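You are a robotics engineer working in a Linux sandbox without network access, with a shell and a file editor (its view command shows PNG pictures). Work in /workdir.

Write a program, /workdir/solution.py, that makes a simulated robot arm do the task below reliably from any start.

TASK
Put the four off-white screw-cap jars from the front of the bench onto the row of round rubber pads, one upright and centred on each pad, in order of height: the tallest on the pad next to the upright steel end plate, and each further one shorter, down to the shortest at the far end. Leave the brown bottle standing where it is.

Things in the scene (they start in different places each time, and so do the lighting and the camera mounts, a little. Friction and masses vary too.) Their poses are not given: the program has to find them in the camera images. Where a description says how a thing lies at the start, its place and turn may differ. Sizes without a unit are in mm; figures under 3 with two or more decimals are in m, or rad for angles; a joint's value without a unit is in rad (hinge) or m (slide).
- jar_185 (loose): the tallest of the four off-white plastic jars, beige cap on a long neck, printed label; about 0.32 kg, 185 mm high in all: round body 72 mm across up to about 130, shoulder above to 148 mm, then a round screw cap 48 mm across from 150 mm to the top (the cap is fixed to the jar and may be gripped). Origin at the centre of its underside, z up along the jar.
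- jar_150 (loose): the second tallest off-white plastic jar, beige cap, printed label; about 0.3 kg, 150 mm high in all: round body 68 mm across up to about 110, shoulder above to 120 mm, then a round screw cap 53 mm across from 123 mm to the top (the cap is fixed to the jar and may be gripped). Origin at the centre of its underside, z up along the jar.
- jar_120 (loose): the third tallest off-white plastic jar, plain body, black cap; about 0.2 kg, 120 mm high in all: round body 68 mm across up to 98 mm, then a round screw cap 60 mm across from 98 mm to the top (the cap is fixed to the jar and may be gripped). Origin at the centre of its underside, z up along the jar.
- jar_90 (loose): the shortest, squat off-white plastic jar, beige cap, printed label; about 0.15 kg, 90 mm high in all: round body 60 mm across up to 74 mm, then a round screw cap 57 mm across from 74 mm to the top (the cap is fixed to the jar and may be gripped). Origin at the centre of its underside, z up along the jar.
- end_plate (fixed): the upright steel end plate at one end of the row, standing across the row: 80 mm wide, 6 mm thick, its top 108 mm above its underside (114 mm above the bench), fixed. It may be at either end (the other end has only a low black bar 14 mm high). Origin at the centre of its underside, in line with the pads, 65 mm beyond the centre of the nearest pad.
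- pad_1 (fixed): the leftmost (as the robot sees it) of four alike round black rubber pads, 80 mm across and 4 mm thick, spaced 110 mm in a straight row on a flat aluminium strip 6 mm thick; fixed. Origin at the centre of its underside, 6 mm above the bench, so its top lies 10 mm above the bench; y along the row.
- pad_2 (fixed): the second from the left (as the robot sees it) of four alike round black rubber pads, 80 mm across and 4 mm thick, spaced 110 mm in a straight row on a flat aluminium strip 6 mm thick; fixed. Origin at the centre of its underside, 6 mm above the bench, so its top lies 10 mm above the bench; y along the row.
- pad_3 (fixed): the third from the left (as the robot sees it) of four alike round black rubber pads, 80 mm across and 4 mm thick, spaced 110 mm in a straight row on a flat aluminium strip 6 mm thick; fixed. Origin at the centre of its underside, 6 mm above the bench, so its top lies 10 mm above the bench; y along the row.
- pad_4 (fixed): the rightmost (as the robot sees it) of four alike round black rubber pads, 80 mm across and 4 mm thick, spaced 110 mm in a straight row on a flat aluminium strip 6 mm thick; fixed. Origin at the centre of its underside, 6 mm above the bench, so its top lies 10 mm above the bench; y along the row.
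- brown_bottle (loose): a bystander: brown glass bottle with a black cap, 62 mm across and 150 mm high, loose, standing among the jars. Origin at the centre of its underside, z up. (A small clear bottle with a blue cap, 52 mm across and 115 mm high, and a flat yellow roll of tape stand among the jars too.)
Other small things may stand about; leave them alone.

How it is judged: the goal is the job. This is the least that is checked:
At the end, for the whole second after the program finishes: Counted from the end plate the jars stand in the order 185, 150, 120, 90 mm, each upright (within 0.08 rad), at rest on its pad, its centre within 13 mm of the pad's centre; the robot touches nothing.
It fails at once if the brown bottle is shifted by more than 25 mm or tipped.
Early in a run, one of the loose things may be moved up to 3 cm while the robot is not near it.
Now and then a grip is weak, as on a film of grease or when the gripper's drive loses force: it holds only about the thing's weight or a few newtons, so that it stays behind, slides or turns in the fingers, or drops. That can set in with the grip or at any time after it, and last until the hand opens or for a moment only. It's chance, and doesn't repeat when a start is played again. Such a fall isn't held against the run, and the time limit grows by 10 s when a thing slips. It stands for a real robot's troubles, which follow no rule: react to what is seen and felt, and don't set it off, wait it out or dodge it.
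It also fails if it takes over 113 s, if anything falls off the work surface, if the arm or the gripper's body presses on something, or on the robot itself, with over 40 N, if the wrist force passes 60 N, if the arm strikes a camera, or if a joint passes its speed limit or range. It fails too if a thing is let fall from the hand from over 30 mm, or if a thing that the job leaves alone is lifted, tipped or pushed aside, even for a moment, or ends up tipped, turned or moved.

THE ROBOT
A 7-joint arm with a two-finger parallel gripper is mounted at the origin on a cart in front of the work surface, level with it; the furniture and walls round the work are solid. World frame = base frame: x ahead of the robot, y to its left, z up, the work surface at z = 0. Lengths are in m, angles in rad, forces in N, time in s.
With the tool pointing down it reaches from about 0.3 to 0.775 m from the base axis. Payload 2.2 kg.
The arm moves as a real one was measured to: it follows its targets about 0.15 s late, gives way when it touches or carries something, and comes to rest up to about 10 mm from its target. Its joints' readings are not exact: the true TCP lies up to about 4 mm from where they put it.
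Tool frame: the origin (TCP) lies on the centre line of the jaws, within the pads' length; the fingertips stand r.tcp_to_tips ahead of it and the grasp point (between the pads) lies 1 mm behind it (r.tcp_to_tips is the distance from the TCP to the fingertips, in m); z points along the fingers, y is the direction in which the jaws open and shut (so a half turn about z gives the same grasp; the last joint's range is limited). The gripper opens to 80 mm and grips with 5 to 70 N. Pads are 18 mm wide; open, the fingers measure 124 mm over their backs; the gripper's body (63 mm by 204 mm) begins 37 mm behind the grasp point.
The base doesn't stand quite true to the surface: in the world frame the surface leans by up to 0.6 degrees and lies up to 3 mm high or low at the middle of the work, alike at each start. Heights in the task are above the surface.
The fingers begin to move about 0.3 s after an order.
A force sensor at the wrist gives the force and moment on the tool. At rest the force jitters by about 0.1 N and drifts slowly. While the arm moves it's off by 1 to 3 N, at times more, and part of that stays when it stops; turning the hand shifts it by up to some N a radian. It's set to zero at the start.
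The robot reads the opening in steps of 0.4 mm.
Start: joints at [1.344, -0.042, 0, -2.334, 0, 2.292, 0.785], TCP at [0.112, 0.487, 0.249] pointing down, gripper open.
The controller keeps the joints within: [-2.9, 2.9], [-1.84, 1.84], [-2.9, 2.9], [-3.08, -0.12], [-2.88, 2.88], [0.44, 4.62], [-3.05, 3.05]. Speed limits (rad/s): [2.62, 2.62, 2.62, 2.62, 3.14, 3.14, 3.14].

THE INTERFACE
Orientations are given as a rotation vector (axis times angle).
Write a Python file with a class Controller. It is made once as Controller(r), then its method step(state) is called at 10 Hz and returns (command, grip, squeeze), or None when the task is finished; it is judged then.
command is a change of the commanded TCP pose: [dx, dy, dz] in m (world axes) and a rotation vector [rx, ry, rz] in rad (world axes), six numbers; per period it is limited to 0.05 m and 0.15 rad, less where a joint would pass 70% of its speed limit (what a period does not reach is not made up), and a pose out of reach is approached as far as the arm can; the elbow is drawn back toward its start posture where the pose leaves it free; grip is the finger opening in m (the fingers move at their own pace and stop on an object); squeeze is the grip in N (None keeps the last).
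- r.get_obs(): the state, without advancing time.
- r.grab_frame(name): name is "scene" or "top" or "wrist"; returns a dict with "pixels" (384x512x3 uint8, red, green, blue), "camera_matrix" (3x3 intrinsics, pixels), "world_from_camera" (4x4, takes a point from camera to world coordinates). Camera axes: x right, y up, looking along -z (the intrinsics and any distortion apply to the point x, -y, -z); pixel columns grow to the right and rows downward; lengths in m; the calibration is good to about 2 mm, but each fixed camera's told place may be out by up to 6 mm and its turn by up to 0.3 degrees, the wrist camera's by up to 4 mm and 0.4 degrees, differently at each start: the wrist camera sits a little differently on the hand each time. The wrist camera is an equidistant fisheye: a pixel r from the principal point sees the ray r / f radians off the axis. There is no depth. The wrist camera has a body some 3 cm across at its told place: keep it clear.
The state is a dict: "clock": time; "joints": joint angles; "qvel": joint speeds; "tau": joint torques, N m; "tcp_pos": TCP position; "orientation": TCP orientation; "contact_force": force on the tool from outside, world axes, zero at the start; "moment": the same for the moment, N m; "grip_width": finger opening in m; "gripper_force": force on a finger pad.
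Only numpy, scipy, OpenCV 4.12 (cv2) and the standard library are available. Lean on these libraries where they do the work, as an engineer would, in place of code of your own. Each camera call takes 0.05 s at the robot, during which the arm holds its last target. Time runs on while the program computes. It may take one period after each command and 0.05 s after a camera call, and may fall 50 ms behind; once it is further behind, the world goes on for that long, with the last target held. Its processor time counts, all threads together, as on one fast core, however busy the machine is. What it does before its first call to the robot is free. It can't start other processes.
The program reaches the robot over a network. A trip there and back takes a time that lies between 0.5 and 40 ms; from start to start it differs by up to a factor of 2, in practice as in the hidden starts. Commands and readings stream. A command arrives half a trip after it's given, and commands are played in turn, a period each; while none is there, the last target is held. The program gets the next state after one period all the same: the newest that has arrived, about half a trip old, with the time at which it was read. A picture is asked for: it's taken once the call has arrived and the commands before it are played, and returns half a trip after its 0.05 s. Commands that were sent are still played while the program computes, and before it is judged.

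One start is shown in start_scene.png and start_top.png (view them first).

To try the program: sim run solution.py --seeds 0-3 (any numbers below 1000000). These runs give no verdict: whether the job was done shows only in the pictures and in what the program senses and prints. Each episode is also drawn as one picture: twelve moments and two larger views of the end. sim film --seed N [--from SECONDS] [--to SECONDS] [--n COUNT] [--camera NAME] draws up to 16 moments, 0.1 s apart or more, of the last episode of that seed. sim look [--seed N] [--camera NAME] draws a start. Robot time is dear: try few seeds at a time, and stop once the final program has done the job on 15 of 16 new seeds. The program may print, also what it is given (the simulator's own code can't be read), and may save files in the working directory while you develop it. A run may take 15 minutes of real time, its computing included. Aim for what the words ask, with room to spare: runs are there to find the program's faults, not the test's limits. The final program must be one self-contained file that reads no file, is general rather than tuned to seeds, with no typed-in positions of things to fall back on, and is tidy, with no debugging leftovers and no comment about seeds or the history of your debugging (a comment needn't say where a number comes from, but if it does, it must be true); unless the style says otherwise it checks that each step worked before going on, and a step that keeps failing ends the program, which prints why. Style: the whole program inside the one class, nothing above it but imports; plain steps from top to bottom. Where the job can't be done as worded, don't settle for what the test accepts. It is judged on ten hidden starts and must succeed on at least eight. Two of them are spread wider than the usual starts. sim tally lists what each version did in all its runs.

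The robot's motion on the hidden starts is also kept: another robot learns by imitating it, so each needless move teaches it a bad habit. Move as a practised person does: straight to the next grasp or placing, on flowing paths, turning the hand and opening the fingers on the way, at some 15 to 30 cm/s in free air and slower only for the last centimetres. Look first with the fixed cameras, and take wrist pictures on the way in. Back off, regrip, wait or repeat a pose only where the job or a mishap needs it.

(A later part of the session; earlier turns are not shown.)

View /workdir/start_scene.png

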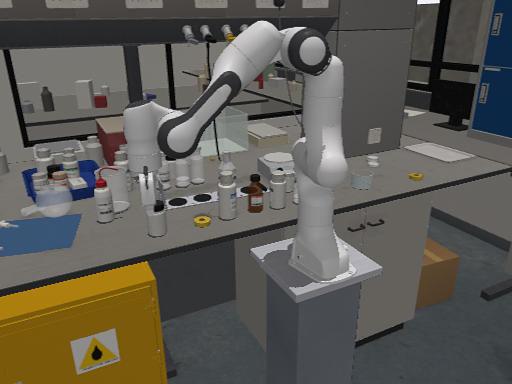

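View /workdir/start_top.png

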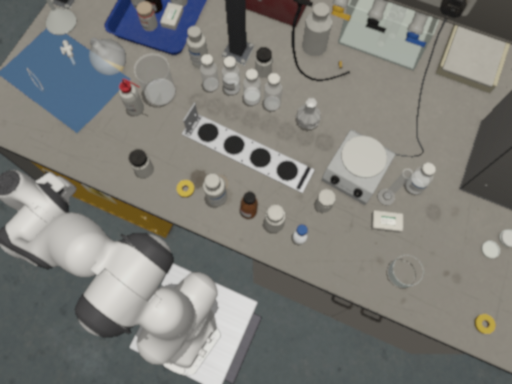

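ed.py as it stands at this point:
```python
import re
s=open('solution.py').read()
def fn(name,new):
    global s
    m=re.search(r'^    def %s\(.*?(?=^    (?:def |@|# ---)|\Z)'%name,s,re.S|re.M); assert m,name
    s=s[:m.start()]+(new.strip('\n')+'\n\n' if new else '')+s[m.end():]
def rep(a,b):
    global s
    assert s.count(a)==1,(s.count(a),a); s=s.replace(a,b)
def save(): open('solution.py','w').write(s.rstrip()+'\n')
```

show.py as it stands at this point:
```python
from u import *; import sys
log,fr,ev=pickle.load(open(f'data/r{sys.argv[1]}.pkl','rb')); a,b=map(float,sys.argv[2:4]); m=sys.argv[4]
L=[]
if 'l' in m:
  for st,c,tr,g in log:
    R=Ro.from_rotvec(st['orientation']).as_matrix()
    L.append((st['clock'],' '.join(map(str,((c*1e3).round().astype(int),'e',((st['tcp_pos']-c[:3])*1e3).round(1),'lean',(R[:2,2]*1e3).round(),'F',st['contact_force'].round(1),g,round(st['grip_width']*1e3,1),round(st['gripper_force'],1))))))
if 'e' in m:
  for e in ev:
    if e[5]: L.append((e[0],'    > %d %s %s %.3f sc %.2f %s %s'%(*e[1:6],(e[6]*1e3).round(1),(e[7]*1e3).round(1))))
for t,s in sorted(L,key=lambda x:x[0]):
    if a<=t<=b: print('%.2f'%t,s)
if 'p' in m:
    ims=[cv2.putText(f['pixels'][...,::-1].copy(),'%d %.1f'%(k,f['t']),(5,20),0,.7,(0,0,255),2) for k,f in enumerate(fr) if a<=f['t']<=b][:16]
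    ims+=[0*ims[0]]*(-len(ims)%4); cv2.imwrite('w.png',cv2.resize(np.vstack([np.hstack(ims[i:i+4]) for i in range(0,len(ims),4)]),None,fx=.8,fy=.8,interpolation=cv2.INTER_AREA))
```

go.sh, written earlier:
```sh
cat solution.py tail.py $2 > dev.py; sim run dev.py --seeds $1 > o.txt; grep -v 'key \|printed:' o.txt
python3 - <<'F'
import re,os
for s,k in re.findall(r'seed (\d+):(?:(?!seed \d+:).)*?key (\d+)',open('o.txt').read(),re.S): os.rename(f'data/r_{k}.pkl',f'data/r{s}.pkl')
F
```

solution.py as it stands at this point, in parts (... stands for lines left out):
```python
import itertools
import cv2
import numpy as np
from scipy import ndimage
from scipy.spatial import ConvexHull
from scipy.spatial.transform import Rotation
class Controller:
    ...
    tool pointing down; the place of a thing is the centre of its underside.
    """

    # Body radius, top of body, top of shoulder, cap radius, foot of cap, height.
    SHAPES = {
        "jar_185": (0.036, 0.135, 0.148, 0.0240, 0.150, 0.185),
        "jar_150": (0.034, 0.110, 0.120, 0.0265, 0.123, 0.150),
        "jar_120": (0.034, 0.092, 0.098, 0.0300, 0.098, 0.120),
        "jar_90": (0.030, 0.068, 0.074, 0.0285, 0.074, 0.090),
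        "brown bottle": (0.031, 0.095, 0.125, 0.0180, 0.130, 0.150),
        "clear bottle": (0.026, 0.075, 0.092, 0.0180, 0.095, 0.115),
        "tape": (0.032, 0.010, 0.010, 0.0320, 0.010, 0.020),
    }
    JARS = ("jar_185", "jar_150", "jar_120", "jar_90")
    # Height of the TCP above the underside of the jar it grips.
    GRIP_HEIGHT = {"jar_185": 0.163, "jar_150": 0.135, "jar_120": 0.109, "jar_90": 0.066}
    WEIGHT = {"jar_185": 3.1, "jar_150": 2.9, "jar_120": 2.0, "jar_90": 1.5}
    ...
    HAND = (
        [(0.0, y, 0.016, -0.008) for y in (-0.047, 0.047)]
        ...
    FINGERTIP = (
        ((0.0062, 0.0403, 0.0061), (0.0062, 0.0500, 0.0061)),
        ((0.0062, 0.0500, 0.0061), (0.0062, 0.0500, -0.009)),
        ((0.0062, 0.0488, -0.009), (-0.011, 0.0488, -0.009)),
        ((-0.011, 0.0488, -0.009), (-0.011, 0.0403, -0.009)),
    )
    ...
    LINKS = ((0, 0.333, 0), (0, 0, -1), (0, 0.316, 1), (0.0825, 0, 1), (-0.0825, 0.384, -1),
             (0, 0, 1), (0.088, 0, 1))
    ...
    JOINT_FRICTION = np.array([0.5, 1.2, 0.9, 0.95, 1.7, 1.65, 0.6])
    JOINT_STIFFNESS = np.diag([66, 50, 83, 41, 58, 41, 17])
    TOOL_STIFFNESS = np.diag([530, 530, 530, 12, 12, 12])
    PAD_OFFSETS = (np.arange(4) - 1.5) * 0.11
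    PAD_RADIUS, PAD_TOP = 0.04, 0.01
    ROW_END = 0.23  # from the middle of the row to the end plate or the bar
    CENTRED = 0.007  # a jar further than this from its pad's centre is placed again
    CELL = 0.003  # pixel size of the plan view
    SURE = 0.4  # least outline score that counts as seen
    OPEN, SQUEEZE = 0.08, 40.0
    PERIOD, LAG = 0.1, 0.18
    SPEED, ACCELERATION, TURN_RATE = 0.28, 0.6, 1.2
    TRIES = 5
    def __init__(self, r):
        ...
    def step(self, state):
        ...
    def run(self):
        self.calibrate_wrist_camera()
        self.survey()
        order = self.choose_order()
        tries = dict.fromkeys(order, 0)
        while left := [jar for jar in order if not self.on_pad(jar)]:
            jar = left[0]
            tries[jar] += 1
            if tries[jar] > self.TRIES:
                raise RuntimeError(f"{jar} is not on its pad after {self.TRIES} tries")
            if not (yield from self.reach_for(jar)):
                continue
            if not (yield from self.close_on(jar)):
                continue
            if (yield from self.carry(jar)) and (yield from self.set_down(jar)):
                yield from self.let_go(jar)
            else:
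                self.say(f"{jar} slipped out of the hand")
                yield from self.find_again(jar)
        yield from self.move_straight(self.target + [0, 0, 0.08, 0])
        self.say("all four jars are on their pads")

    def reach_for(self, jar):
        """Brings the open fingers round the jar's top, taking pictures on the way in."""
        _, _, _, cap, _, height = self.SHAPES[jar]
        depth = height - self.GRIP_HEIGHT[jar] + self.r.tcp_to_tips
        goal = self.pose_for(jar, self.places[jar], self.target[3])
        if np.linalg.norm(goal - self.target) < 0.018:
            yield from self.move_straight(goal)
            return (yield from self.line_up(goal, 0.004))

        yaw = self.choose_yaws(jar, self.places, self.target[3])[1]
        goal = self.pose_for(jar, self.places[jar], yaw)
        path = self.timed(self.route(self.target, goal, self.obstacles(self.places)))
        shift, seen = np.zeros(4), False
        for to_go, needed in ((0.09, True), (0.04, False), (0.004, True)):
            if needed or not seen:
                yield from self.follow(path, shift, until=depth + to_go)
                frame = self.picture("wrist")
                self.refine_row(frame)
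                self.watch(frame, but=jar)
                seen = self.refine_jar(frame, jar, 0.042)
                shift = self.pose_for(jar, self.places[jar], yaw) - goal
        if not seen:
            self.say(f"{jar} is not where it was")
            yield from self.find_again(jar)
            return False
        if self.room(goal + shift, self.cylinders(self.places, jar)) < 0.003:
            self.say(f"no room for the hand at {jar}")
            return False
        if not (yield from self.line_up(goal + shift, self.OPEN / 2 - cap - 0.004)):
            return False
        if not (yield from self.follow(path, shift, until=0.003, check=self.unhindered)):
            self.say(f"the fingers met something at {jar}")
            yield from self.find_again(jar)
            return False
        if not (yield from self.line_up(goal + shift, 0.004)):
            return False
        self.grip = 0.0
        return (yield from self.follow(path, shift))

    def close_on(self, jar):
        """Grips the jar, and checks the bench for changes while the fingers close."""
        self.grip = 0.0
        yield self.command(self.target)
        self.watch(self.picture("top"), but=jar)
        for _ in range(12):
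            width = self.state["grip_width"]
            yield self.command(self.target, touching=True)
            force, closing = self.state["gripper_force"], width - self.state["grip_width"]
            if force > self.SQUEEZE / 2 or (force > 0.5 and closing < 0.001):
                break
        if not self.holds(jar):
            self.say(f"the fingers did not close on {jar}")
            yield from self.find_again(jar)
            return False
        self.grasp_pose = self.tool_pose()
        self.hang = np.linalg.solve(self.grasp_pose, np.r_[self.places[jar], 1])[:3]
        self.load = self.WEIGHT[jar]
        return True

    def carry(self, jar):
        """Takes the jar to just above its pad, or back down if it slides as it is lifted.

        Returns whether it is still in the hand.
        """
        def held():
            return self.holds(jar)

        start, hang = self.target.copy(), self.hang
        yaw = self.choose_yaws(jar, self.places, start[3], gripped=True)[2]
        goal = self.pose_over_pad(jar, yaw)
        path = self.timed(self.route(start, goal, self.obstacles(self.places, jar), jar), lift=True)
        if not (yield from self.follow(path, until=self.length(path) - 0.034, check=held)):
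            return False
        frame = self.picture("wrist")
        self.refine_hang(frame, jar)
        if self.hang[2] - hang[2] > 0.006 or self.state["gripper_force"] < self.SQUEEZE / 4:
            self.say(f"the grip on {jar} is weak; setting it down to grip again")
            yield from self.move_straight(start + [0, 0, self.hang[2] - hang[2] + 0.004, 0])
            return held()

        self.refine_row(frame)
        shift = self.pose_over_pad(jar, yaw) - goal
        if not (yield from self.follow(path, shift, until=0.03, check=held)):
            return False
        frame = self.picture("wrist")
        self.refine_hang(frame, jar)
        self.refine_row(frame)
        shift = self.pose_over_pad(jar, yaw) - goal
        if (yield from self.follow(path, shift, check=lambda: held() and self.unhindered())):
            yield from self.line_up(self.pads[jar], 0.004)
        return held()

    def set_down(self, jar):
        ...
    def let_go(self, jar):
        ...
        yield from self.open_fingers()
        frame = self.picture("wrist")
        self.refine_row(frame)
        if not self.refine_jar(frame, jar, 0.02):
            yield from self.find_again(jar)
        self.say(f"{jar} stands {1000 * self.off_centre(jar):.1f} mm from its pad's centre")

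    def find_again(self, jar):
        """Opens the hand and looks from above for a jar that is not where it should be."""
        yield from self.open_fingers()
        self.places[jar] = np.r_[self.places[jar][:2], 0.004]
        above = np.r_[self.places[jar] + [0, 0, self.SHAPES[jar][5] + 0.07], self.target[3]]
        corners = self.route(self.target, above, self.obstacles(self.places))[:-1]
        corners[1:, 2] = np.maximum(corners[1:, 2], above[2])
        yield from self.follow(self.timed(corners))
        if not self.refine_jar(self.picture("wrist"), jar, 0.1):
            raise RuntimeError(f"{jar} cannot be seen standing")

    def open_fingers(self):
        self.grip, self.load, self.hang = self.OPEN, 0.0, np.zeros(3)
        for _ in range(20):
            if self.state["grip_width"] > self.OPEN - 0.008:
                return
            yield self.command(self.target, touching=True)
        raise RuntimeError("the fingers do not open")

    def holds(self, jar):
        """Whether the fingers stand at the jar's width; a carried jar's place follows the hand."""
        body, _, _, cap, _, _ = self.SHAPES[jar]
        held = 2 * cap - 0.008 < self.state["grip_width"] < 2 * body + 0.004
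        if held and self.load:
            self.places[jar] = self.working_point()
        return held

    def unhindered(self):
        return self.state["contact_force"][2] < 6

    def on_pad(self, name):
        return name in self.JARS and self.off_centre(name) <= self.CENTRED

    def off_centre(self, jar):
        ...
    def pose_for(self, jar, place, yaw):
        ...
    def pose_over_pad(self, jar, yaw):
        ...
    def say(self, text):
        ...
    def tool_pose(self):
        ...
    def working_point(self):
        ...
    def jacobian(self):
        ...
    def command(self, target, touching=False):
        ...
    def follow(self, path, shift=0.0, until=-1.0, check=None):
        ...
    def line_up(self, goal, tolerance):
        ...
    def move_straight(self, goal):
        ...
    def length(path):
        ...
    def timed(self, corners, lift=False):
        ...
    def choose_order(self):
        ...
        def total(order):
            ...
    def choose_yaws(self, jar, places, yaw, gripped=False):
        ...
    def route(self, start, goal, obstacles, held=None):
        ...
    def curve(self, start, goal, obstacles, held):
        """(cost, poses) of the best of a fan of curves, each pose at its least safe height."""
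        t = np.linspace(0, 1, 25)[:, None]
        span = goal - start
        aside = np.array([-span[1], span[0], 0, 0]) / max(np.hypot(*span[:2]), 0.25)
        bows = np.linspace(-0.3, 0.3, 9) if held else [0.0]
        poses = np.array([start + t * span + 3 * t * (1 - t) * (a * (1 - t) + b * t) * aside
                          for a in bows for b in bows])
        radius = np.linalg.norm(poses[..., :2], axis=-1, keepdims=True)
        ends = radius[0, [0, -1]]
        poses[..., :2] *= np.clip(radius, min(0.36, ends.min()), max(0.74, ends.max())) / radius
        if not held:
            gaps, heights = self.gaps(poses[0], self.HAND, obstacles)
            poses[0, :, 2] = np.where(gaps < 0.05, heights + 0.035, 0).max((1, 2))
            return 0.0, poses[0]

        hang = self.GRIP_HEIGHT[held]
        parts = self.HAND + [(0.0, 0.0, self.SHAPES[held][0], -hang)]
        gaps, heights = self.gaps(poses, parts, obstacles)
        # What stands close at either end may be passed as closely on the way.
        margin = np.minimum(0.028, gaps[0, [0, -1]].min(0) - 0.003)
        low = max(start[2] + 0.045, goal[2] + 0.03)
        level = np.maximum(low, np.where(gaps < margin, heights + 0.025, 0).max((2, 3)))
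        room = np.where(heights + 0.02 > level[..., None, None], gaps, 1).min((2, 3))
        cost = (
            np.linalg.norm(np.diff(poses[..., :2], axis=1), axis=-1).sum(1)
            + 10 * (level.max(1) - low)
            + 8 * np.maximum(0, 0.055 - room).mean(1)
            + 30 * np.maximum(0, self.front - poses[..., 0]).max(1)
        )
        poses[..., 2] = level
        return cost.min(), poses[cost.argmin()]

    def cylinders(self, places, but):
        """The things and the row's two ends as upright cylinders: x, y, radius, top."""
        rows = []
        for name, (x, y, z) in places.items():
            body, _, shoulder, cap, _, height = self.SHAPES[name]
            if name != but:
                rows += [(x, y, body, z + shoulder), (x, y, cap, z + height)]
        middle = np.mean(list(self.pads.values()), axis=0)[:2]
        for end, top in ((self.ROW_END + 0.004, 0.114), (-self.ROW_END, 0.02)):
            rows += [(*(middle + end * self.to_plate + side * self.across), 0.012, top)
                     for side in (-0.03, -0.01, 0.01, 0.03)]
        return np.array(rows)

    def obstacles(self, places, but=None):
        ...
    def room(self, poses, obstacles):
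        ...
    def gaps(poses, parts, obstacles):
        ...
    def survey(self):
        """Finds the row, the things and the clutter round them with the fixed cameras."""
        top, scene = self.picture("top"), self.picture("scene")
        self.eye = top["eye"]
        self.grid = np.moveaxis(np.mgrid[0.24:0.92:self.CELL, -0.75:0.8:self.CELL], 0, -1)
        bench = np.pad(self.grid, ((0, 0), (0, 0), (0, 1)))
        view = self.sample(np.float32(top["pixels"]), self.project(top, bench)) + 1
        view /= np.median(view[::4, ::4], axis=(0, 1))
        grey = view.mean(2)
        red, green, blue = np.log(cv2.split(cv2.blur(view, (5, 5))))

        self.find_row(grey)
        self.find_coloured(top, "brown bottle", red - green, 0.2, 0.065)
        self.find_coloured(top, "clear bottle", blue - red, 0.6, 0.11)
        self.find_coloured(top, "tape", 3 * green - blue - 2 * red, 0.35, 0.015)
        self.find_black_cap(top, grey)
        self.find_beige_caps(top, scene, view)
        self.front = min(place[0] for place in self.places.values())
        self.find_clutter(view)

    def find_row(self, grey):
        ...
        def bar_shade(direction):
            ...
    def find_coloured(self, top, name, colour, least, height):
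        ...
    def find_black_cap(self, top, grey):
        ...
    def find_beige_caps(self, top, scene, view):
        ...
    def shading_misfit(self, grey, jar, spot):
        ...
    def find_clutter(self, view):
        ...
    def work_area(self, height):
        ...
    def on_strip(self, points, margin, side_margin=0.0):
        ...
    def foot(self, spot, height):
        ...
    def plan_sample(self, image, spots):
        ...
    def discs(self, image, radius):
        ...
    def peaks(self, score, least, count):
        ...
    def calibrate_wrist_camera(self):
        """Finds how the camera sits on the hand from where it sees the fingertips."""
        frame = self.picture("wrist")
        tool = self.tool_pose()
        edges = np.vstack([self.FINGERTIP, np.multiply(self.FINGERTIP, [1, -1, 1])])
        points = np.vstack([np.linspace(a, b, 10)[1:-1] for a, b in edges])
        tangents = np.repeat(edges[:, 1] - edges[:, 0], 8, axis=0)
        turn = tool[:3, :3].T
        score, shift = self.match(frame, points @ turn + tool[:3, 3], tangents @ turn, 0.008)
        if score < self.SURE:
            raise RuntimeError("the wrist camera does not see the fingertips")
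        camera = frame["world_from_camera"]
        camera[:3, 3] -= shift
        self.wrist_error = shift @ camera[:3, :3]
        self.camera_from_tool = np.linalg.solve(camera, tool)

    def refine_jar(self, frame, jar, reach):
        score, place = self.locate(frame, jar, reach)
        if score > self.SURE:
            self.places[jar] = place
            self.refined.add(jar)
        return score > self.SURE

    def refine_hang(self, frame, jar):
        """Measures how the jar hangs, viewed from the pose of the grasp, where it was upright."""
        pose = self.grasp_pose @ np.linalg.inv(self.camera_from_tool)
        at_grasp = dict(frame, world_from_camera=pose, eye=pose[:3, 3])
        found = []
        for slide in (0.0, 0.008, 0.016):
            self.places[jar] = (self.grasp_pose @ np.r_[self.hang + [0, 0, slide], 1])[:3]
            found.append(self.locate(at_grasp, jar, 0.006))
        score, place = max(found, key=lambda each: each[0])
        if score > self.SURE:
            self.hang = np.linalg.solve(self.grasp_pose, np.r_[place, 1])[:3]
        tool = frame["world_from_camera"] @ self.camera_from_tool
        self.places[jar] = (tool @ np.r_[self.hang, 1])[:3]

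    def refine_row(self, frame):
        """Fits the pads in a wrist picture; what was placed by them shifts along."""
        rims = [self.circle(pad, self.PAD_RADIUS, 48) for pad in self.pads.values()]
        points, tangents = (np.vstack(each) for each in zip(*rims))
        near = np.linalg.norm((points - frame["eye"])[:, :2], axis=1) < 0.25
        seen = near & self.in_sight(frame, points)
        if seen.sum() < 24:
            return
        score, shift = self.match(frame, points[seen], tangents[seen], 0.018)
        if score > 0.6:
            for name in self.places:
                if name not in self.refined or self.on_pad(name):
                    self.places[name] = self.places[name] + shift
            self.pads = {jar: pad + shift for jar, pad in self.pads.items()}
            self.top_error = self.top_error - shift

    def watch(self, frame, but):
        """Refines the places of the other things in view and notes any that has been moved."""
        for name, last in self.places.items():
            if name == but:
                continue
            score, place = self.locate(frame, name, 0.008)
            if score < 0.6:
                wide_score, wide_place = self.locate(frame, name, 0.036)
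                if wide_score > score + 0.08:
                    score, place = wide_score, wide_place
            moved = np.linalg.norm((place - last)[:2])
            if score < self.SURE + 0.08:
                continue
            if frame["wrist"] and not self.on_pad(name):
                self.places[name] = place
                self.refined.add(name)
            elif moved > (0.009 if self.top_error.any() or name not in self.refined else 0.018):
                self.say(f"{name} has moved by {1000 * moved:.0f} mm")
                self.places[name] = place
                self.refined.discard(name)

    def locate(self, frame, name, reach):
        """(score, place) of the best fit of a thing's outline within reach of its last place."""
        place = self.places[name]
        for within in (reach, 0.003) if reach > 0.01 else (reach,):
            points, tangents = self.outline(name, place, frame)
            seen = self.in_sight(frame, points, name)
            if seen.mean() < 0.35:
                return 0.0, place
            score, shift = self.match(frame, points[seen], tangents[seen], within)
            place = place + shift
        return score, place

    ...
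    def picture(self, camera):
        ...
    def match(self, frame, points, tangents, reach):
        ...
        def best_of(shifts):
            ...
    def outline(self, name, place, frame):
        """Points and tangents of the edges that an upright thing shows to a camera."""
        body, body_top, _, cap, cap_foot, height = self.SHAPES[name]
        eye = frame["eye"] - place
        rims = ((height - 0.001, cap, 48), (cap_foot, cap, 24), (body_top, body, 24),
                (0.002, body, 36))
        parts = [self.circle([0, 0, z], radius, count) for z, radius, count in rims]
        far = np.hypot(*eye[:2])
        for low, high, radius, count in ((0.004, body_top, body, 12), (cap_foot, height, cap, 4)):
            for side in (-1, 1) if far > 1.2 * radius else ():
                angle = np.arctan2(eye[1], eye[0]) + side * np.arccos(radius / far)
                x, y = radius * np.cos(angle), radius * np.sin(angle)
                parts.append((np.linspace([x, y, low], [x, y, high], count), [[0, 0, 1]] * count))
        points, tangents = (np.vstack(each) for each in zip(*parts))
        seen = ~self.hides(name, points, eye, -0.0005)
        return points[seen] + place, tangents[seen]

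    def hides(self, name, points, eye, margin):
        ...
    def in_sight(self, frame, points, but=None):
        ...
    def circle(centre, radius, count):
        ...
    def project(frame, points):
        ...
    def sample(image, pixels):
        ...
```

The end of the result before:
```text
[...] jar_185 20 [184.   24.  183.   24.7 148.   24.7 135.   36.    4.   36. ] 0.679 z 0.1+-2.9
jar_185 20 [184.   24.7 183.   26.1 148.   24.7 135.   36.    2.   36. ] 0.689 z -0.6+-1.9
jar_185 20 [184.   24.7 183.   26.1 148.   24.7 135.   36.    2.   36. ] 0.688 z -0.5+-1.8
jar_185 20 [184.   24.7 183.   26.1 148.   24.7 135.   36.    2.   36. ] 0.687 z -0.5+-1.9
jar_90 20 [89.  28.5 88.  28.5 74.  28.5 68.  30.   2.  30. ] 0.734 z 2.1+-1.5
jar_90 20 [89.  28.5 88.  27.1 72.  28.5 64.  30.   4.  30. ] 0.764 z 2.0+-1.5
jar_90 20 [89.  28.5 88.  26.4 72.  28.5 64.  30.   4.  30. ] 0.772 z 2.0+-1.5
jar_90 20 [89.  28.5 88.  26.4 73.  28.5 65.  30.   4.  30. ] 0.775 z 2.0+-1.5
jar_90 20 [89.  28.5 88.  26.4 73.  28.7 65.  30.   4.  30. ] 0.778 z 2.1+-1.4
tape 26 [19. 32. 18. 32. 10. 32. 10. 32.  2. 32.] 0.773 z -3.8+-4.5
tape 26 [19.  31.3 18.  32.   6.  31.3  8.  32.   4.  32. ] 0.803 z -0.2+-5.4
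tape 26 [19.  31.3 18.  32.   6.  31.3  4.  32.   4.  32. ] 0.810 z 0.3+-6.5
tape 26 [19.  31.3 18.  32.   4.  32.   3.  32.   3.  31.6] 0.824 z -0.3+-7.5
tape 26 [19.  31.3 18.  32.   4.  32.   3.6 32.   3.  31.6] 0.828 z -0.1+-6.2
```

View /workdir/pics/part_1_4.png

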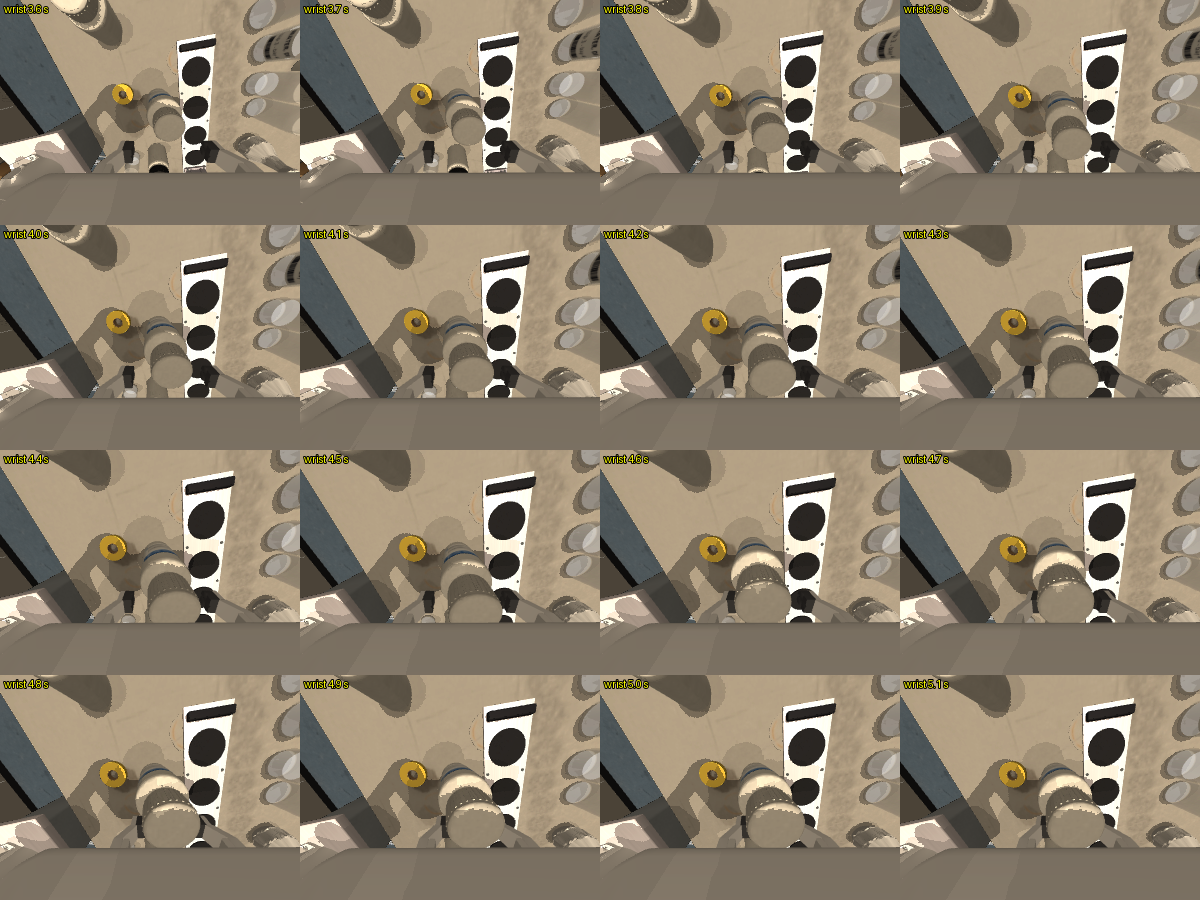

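```bash
cd /workdir; python3 - <<'E'
from ed import *
rep('(0.034, 0.092, 0.098','(0.034, 0.090, 0.098')
rep('(0.030, 0.068, 0.074','(0.030, 0.065, 0.074')
rep('(0.031, 0.095, 0.125, 0.0180, 0.130','(0.031, 0.094, 0.125, 0.0190, 0.127')
rep('(0.002, body, 36)','(0.004, body, 36)')
rep('''                self.say(f"{jar} slipped out of the hand")
''','''                self.say(f"{jar} slipped out of the hand")
''')
rep('''        if self.room(goal + shift,''','''        if self.on_pad(jar):
            return False
        if self.room(goal + shift,''')
rep('''        self.grip = 0.0
        return (yield''','''        self.grip = self.shut_width(jar)
        return (yield''')
fn('close_on','''
    def close_on(self, jar):
        """Grips the jar and checks the grip; looks over the bench while the fingers close."""
        self.grip = self.shut_width(jar)
        yield self.command(self.target)
        self.watch(self.picture("top"), but=jar)
        for _ in range(8):
            yield self.command(self.target, touching=True)
            if self.firm():
                break
        if not self.holds(jar):
            self.say(f"the fingers did not close on {jar}")
            yield from self.find_again(jar)
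            return False
        frame = self.picture("wrist")
        self.refine_jar(frame, jar, 0.016)
        self.grasp_pose = frame["world_from_camera"] @ self.camera_from_tool
        self.grasp_place = self.places[jar]
        hang = np.linalg.solve(self.grasp_pose, np.r_[self.grasp_place, 1])[:3]
        if abs(hang[0]) > 0.008 or not self.firm():
            self.say(f"the grip on {jar} is {'off centre' if self.firm() else 'weak'}")
            yield from self.let_go(jar)
            return False
        self.hang, self.slide, self.load = hang, 0.0, self.WEIGHT[jar]
        return True
''')
fn('carry','''
    def carry(self, jar):
        """Takes the jar to just above its pad; False if it slips and the carry is broken off."""
        def may_go_on():
            slipping = self.slide > 0.004 or not self.firm()
            return self.holds(jar) and not (slipping and self.bench_is_free(jar))

        yaw = self.choose_yaws(jar, self.places, self.target[3], gripped=True)[2]
        goal = self.pose_over_pad(jar, yaw)
        corners = self.route(self.target, goal, self.obstacles(self.places, jar), jar)
        path = self.timed(corners, lift=True)
        shift = np.zeros(4)
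        for to_go in (self.length(path) - 0.034, 0.03):
            if not (yield from self.follow(path, shift, until=to_go, check=may_go_on)):
                return False
            frame = self.picture("wrist")
            self.refine_hang(frame, jar)
            if not may_go_on():
                return False
            self.refine_row(frame)
            shift = self.pose_over_pad(jar, yaw) - goal
        if (yield from self.follow(path, shift, check=lambda: self.hangs_free(jar))):
            yield from self.line_up(self.pads[jar], 0.004)
        return self.holds(jar)
''')
fn('set_down','''
    def set_down(self, jar, floor):
        """Lowers the jar until the wrist feels it stand; False if it has left the hand."""
        if self.holds(jar) and self.target[2] - self.hang[2] > floor + 0.008:
            low = np.r_[self.target[:2], floor + 0.003 + self.hang[2], self.target[3]]
            yield from self.move_straight(low, check=lambda: self.hangs_free(jar))
        hanging = self.state["contact_force"][2]
        for _ in range(20):
            if not self.holds(jar):
                return False
            felt = self.state["contact_force"][2] > min(hanging + 2.5, 4.0)
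            # Slippery fingers feel little: they slide on down the standing jar.
            height = self.working_point()[2] - floor
            if (felt and height < 0.012) or height < -0.008 or not self.unhindered():
                return True
            yield self.command(self.target - [0, 0, 0.002, 0], touching=True)
        raise RuntimeError(f"felt nothing under {jar}")
''')
rep('''            if (yield from self.carry(jar)) and (yield from self.set_down(jar)):
''','''            over_pad = yield from self.carry(jar)
            if not over_pad:
                self.say(f"{jar} is slipping")
            if (yield from self.set_down(jar, self.pads[jar][2] if over_pad else 0.0)):
''')
rep('''        self.refine_row(frame)
        if not self.refine_jar(frame, jar, 0.02):''','''        self.refine_row(frame)
        self.stand(jar)
        if not self.refine_jar(frame, jar, 0.02):''')
fn('find_again','''
    def find_again(self, jar):
        """Opens the hand and looks from above for a jar that is not where it should be."""
        self.grip = self.OPEN
        rise = max(0.0, self.state["tcp_pos"][2] - self.target[2])
        yield self.command(self.target + [0, 0, rise, 0], touching=True)
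        yield from self.open_fingers()
        self.stand(jar)
        above = np.r_[self.places[jar] + [0, 0, self.SHAPES[jar][5] + 0.07], self.target[3]]
        corners = self.route(self.target, above, self.obstacles(self.places))[:-1]
        corners[1:, 2] = np.maximum(corners[1:, 2], above[2])
        yield from self.follow(self.timed(corners))
        if not self.refine_jar(self.picture("wrist"), jar, 0.1, deep=True):
            raise RuntimeError(f"{jar} cannot be seen standing")

    def stand(self, jar):
        """Takes the jar to be standing on whatever is under its last place."""
        spot = self.places[jar][:2]
        below_pads = 0.0 if self.on_strip(spot, 0.0) else self.PAD_TOP
        self.places[jar] = np.r_[spot, self.pads[jar][2] - below_pads]
''')
rep('''    def unhindered(self):''','''    def hangs_free(self, jar):
        return self.holds(jar) and self.unhindered()

    def firm(self):
        return self.state["gripper_force"] > self.SQUEEZE / 2

    def shut_width(self, jar):
        return 2 * self.SHAPES[jar][3] - 0.02

    def bench_is_free(self, jar):
        """Whether the held jar could be stood on the bench right below."""
        pose = np.r_[self.target[:2], self.GRIP_HEIGHT[jar], self.target[3]]
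        gaps, heights = self.gaps(pose, self.laden_hand(jar), self.cylinders(self.places, jar))
        clear = np.maximum(gaps, pose[2] - heights).min() > 0.012
        return clear and not self.on_strip(pose[:2], self.SHAPES[jar][0] + 0.003)

    def unhindered(self):''')
rep('''    def cylinders(self''','''    def laden_hand(self, jar):
        return self.HAND + [(0.0, 0.0, self.SHAPES[jar][0], -self.GRIP_HEIGHT[jar])]

    def cylinders(self''')
rep('''        hang = self.GRIP_HEIGHT[held]
        parts = self.HAND + [(0.0, 0.0, self.SHAPES[held][0], -hang)]
        gaps, heights = self.gaps(poses, parts, obstacles)''','''        gaps, heights = self.gaps(poses, self.laden_hand(held), obstacles)''')
fn('move_straight','''
    def move_straight(self, goal, check=None):
        yield from self.follow(self.timed(np.array([self.target, goal])), check=check)
''')
rep("self.refine_jar(frame, jar, 0.042)","self.refine_jar(frame, jar, 0.042, deep=True)")
rep('''jar, reach):
        score, place = self.locate(frame, jar, reach)''','''jar, reach, deep=False):
        score, place = self.locate(frame, jar, reach, deep)''')
fn('refine_hang','''
    def refine_hang(self, frame, jar):
        """Measures how far the jar has slid down and swung in the fingers since it was gripped."""
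        pose = self.grasp_pose @ np.linalg.inv(self.camera_from_tool)
        at_grasp = dict(frame, world_from_camera=pose, eye=pose[:3, 3])
        points, tangents = self.outline(jar, self.grasp_place, at_grasp)
        seen = self.in_sight(at_grasp, points, jar)
        _, jaws, pointing, tcp = self.grasp_pose[:3].T
        slides, swings = np.mgrid[-0.002:0.024:0.0005, -0.12:0.121:0.01].reshape(2, -1)
        turns = Rotation.from_rotvec(swings[:, None] * jaws).as_matrix()
        moved = (np.vstack([points[seen], self.grasp_place]) - tcp) @ turns
        moved += tcp + slides[:, None, None] * pointing
        wanted = self.edge_directions(at_grasp, points[seen], tangents[seen])
        scores = self.score(at_grasp, moved[:, :-1], wanted) - 3 * abs(slides) - abs(swings)
        if scores.max() > self.SURE:
            self.slide = slides[scores.argmax()]
            self.hang = np.linalg.solve(self.grasp_pose, np.r_[moved[scores.argmax(), -1], 1])[:3]
        tool = frame["world_from_camera"] @ self.camera_from_tool
        self.places[jar] = (tool @ np.r_[self.hang, 1])[:3]
''')
rep("tangents[seen], 0.018)","tangents[seen], 0.018, deep=True)")
rep('''        turn = tool[:3, :3].T
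        score, shift = self.match(frame, points @ turn + tool[:3, 3], tangents @ turn, 0.008)''','''        points, tangents = points @ tool[:3, :3].T + tool[:3, 3], tangents @ tool[:3, :3].T
        score, shift = self.match(frame, points, tangents, 0.008, deep=True)''')
fn('watch','''
    def watch(self, frame, but):
        """Refines the places of the other things in view and notes any that has been moved."""
        for name, last in self.places.items():
            if name == but:
                continue
            good = 0.52 if frame["wrist"] else max(0.52, 0.88 * self.top_scores[name])
            score, place = self.locate(frame, name, 0.008)
            if score < good + 0.05:
                wide_score, wide_place = self.locate(frame, name, 0.036)
                if wide_score > score + 0.05:
                    score, place = wide_score, wide_place
            if score < good:
                continue
            if frame["wrist"] and not self.on_pad(name):
                self.places[name] = place
                self.refined.add(name)
            elif np.linalg.norm(place - last) > (0.009 if self.on_pad(name) else
                                                 0.016 if name in self.refined else 0.005):
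                self.places[name] = place
                self.refined.discard(name)
''')
rep('''        self.find_clutter(view)
''','''        self.find_clutter(view)
        self.top_scores = {name: self.locate(top, name, 0.008)[0] for name in self.places}
''')
rep("def locate(self, frame, name, reach):","def locate(self, frame, name, reach, deep=False):")
rep("tangents[seen], within)","tangents[seen], within, deep)")
fn('match','''
    def match(self, frame, points, tangents, reach, deep=False):
        """Slides an outline level, and if deep along the line of sight too: (score, shift)."""
        wanted = self.edge_directions(frame, points, tangents)

        def best_of(shifts):
            scores = self.score(frame, points + shifts[:, None], wanted)
            return scores.max(), shifts[scores.argmax()]

        n = round(reach / 0.002)
        score, shift = best_of(np.mgrid[-n:n + 1, -n:n + 1, 0:1].reshape(3, -1).T * 0.002)
        sight = points.mean(0) - frame["eye"]
        axes = np.array([[1, 0, 0], [0, 1, 0], 3 * sight / np.linalg.norm(sight)])
        n = 3 if deep else 0
        around = np.mgrid[-2:3, -2:3, -n:n + 1].reshape(3, -1).T @ axes
        for step in (0.0008, 0.0003):
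            score, shift = best_of(shift + around * step)
        return score, shift

    def edge_directions(self, frame, points, tangents):
        """What the edge map should hold at the points of an outline."""
        du, dv = (self.project(frame, points + 1e-4 * tangents) - self.project(frame, points)).T
        angle = 2 * np.arctan2(dv, du)
        return np.float32(-np.c_[np.cos(angle), np.sin(angle)])

    def score(self, frame, outlines, wanted):
        """How well each of many placings of an outline lies on the picture's edges, up to 1."""
        edges = self.sample(frame["edges"], self.project(frame, outlines))
        return edges.reshape(len(outlines), -1) @ wanted.ravel() / len(wanted)
''')
save()
E
cat >> tail.py <<'E'
    def watch(s,f,but):
        a=dict(s.places); super().watch(f,but)
        for n in a:
            d=np.linalg.norm(a[n]-s.places[n])
            if d>.011: s.say('  (%s %s %.0f)'%('w' if f['wrist'] else 'T',n,d*1e3))
    def refine_hang(s,f,j):
        a=s.hang; super().refine_hang(f,j); s.ev.append((s.state['clock'],len(s.fr)-1,'w','hang',s.slide,1,s.hang,s.hang-a))
E
sh go.sh 4-11; for s in 4 5 6 7; do python3 show.py $s 0 99 e | grep hang; done
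```

```text
seed 4: ran (40.11 s, 1.16 s of it while the program computed)
  peaks (forces smoothed over 0.04 s; joint_speed as a share of its limit): {'wrist_N': 6.33, 'joint_speed': 0.4}
      5.2 s: the grip on jar_185 is off centre
      6.0 s: jar_185 stands 300.7 mm from its pad's centre
     10.8 s: jar_185 stands 3.8 mm from its pad's centre
     17.6 s: jar_120 stands 2.3 mm from its pad's centre
     21.2 s: jar_150 is slipping
     22.5 s: jar_150 stands 407.9 mm from its pad's centre
     27.9 s: jar_150 stands 3.6 mm from its pad's centre
     37.9 s: jar_90 stands 3.1 mm from its pad's centre
     38.8 s: all four jars are on their pads
seed 5: ran (34.62 s, 1.13 s of it while the program computed)
  peaks (forces smoothed over 0.04 s; joint_speed as a share of its limit): {'wrist_N': 5.97, 'joint_speed': 0.4}
      5.3 s:   (T jar_150 25)
      9.5 s: jar_90 stands 2.8 mm from its pad's centre
     16.2 s: jar_120 stands 2.3 mm from its pad's centre
     23.5 s: jar_185 stands 5.6 mm from its pad's centre
     32.4 s: jar_150 stands 5.7 mm from its pad's centre
     33.3 s: all four jars are on their pads
seed 6: ran (41.13 s, 0.78 s of it while the program computed)
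  peaks (forces smoothed over 0.04 s; joint_speed as a share of its limit): {'wrist_N': 6.82, 'joint_speed': 0.37}
      5.1 s: the grip on jar_185 is off centre
      5.8 s: jar_185 stands 388.0 mm from its pad's centre
     11.2 s: jar_185 stands 2.4 mm from its pad's centre
     19.3 s: jar_90 stands 2.1 mm from its pad's centre
     23.6 s: jar_150 is slipping
     25.6 s: jar_150 stands 689.2 mm from its pad's centre
     31.7 s: jar_150 stands 2.9 mm from its pad's centre
     38.9 s: jar_120 stands 0.2 mm from its pad's centre
     39.8 s: all four jars are on their pads
seed 7: ran (34.25 s, 0.68 s of it while the program computed)
  peaks (forces smoothed over 0.04 s; joint_speed as a share of its limit): {'wrist_N': 6.99, 'joint_speed': 0.3}
      4.5 s:   (T jar_90 28)
      8.4 s: jar_185 stands 1.4 mm from its pad's centre
     16.1 s: jar_90 stands 2.1 mm from its pad's centre
     23.6 s: jar_150 stands 1.2 mm from its pad's centre
     32.0 s: jar_120 stands 2.6 mm from its pad's centre
     32.9 s: all four jars are on their pads
seed 8: ran (34.78 s, 0.85 s of it while the program computed)
  peaks (forces smoothed over 0.04 s; joint_speed as a share of its limit): {'wrist_N': 4.81, 'joint_speed': 0.49}
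      8.4 s: jar_185 stands 4.2 mm from its pad's centre
     16.3 s: jar_120 stands 1.4 mm from its pad's centre
     23.8 s: jar_150 stands 1.5 mm from its pad's centre
     32.6 s: jar_90 stands 1.9 mm from its pad's centre
     33.5 s: all four jars are on their pads
seed 9: ran (38.18 s, 0.81 s of it while the program computed)
  peaks (forces smoothed over 0.04 s; joint_speed as a share of its limit): {'wrist_N': 5.85, 'joint_speed': 0.46}
      6.0 s: jar_90 is slipping
      7.7 s: jar_90 stands 402.1 mm from its pad's centre
     12.9 s: jar_90 stands 0.8 mm from its pad's centre
     15.7 s:   (T jar_150 25)
     20.6 s: jar_185 stands 1.4 mm from its pad's centre
     29.1 s: jar_120 stands 3.0 mm from its pad's centre
     36.0 s: jar_150 stands 1.6 mm from its pad's centre
     36.9 s: all four jars are on their pads
seed 10: ran (35.56 s, 1.02 s of it while the program computed)
  peaks (forces smoothed over 0.04 s; joint_speed as a share of its limit): {'wrist_N': 7.36, 'joint_speed': 0.41}
      8.6 s: jar_185 stands 6.5 mm from its pad's centre
     16.5 s: jar_90 stands 2.2 mm from its pad's centre
     23.4 s: jar_120 stands 1.0 mm from its pad's centre
     33.4 s: jar_150 stands 1.7 mm from its pad's centre
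     34.2 s: all four jars are on their pads
seed 11: ran (41.77 s, 1.62 s of it while the program computed)
  peaks (forces smoothed over 0.04 s; joint_speed as a share of its limit): {'wrist_N': 4.54, 'joint_speed': 0.55}
     12.6 s:   (T jar_185 24)
     13.1 s: jar_90 stands 3.6 mm from its pad's centre
     20.2 s: jar_120 stands 2.1 mm from its pad's centre
     27.0 s: jar_150 stands 3.5 mm from its pad's centre
     31.4 s: jar_185 is slipping
     31.5 s: jar_185 slipped out of the hand
     39.6 s: jar_185 stands 0.8 mm from its pad's centre
     40.5 s: all four jars are on their pads
seed 4 drawn, picture: /workdir/pics/film_57_4.png
seed 5 drawn, picture: /workdir/pics/film_57_5.png
seed 6 drawn, picture: /workdir/pics/film_57_6.png
seed 7 drawn, picture: /workdir/pics/film_57_7.png
seed 8 drawn, picture: /workdir/pics/film_57_8.png
seed 9 drawn, picture: /workdir/pics/film_57_9.png
seed 10 drawn, picture: /workdir/pics/film_57_10.png
seed 11 drawn, picture: /workdir/pics/film_57_11.png
8 run
7.69     > 11 w hang 0.001 sc 1.00 [  0.5  -2.  164.4] [1.6 0.  1. ]
9.27     > 12 w hang 0.001 sc 1.00 [ -1.1  -2.  164.4] [-1.6 -0.  -0. ]
14.52     > 19 w hang 0.001 sc 1.00 [  0.9  -0.2 107.9] [-0.   0.   0.5]
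15.89     > 20 w hang 0.001 sc 1.00 [  1.9  -0.2 107.9] [ 1.1  0.  -0. ]
23.95     > 31 w hang -0.001 sc 1.00 [  1.2  -0.  133.4] [ 1.3 -0.  -0.5]
26.02     > 32 w hang 0.001 sc 1.00 [  1.2  -0.  134.4] [0. 0. 1.]
32.67     > 39 w hang 0.000 sc 1.00 [ 0.5 -0.6 65.4] [ 0.7  0.  -0. ]
36.35     > 40 w hang 0.000 sc 1.00 [ 0.5 -0.6 65.4] [0. 0. 0.]
6.18     > 7 w hang 0.000 sc 1.00 [-1.4 -0.5 65.2] [0. 0. 0.]
8.17     > 8 w hang 0.000 sc 1.00 [-1.4 -0.5 65.2] [0. 0. 0.]
13.64     > 15 w hang 0.000 sc 1.00 [ -0.2  -0.3 109. ] [1.1 0.  0. ]
14.72     > 16 w hang 0.000 sc 1.00 [ -0.2  -0.3 109. ] [0. 0. 0.]
20.00     > 23 w hang 0.002 sc 1.00 [ -2.2  -1.2 164.9] [-0.  0.  2.]
21.88     > 24 w hang 0.001 sc 1.00 [ -3.9  -1.2 163.9] [-1.6  0.  -1. ]
27.96     > 31 w hang 0.000 sc 1.00 [ -2.1  -1.2 132.9] [ 0.  0. -0.]
30.74     > 32 w hang 0.001 sc 1.00 [  3.2  -1.2 133.9] [ 5.3 -0.   1. ]
7.64     > 11 w hang 0.001 sc 1.00 [ -3.8  -0.5 164.2] [-1.6  0.   0.5]
9.62     > 12 w hang 0.001 sc 1.00 [ -3.8  -0.5 164.2] [0. 0. 0.]
15.91     > 19 w hang 0.000 sc 1.00 [-2.  -0.  64.7] [0. 0. 0.]
17.28     > 20 w hang 0.000 sc 1.00 [-2.  -0.  64.7] [0. 0. 0.]
27.16     > 31 w hang 0.000 sc 1.00 [ -3.5  -2.2 137. ] [-1.4  0.  -0. ]
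30.23     > 32 w hang 0.000 sc 1.00 [ -3.5  -2.2 137. ] [0. 0. 0.]
35.83     > 39 w hang 0.000 sc 1.00 [ -0.4   0.4 108.1] [ 0. -0.  0.]
37.30     > 40 w hang 0.000 sc 1.00 [ -0.4   0.4 108.1] [0. 0. 0.]
5.44     > 7 w hang 0.000 sc 1.00 [  2.   -0.3 160.7] [ 1.6 -0.  -0. ]
6.92     > 8 w hang 0.000 sc 1.00 [  2.   -0.3 160.7] [0. 0. 0.]
12.21     > 15 w hang -0.001 sc 1.00 [-1.9 -1.2 63.7] [-1.3  0.  -1. ]
14.39     > 16 w hang -0.001 sc 1.00 [-1.3 -1.2 64.3] [ 0.6 -0.   0.5]
19.97     > 23 w hang 0.000 sc 1.00 [  2.6  -1.1 134.9] [ 2.7 -0.  -0. ]
21.94     > 24 w hang 0.001 sc 1.00 [  2.6  -1.1 135.4] [-0.   0.   0.5]
28.30     > 31 w hang 0.000 sc 1.00 [ -0.2  -0.7 106.9] [0. 0. 0.]
30.48     > 32 w hang 0.000 sc 1.00 [ -0.2  -0.7 106.9] [0. 0. 0.]
```

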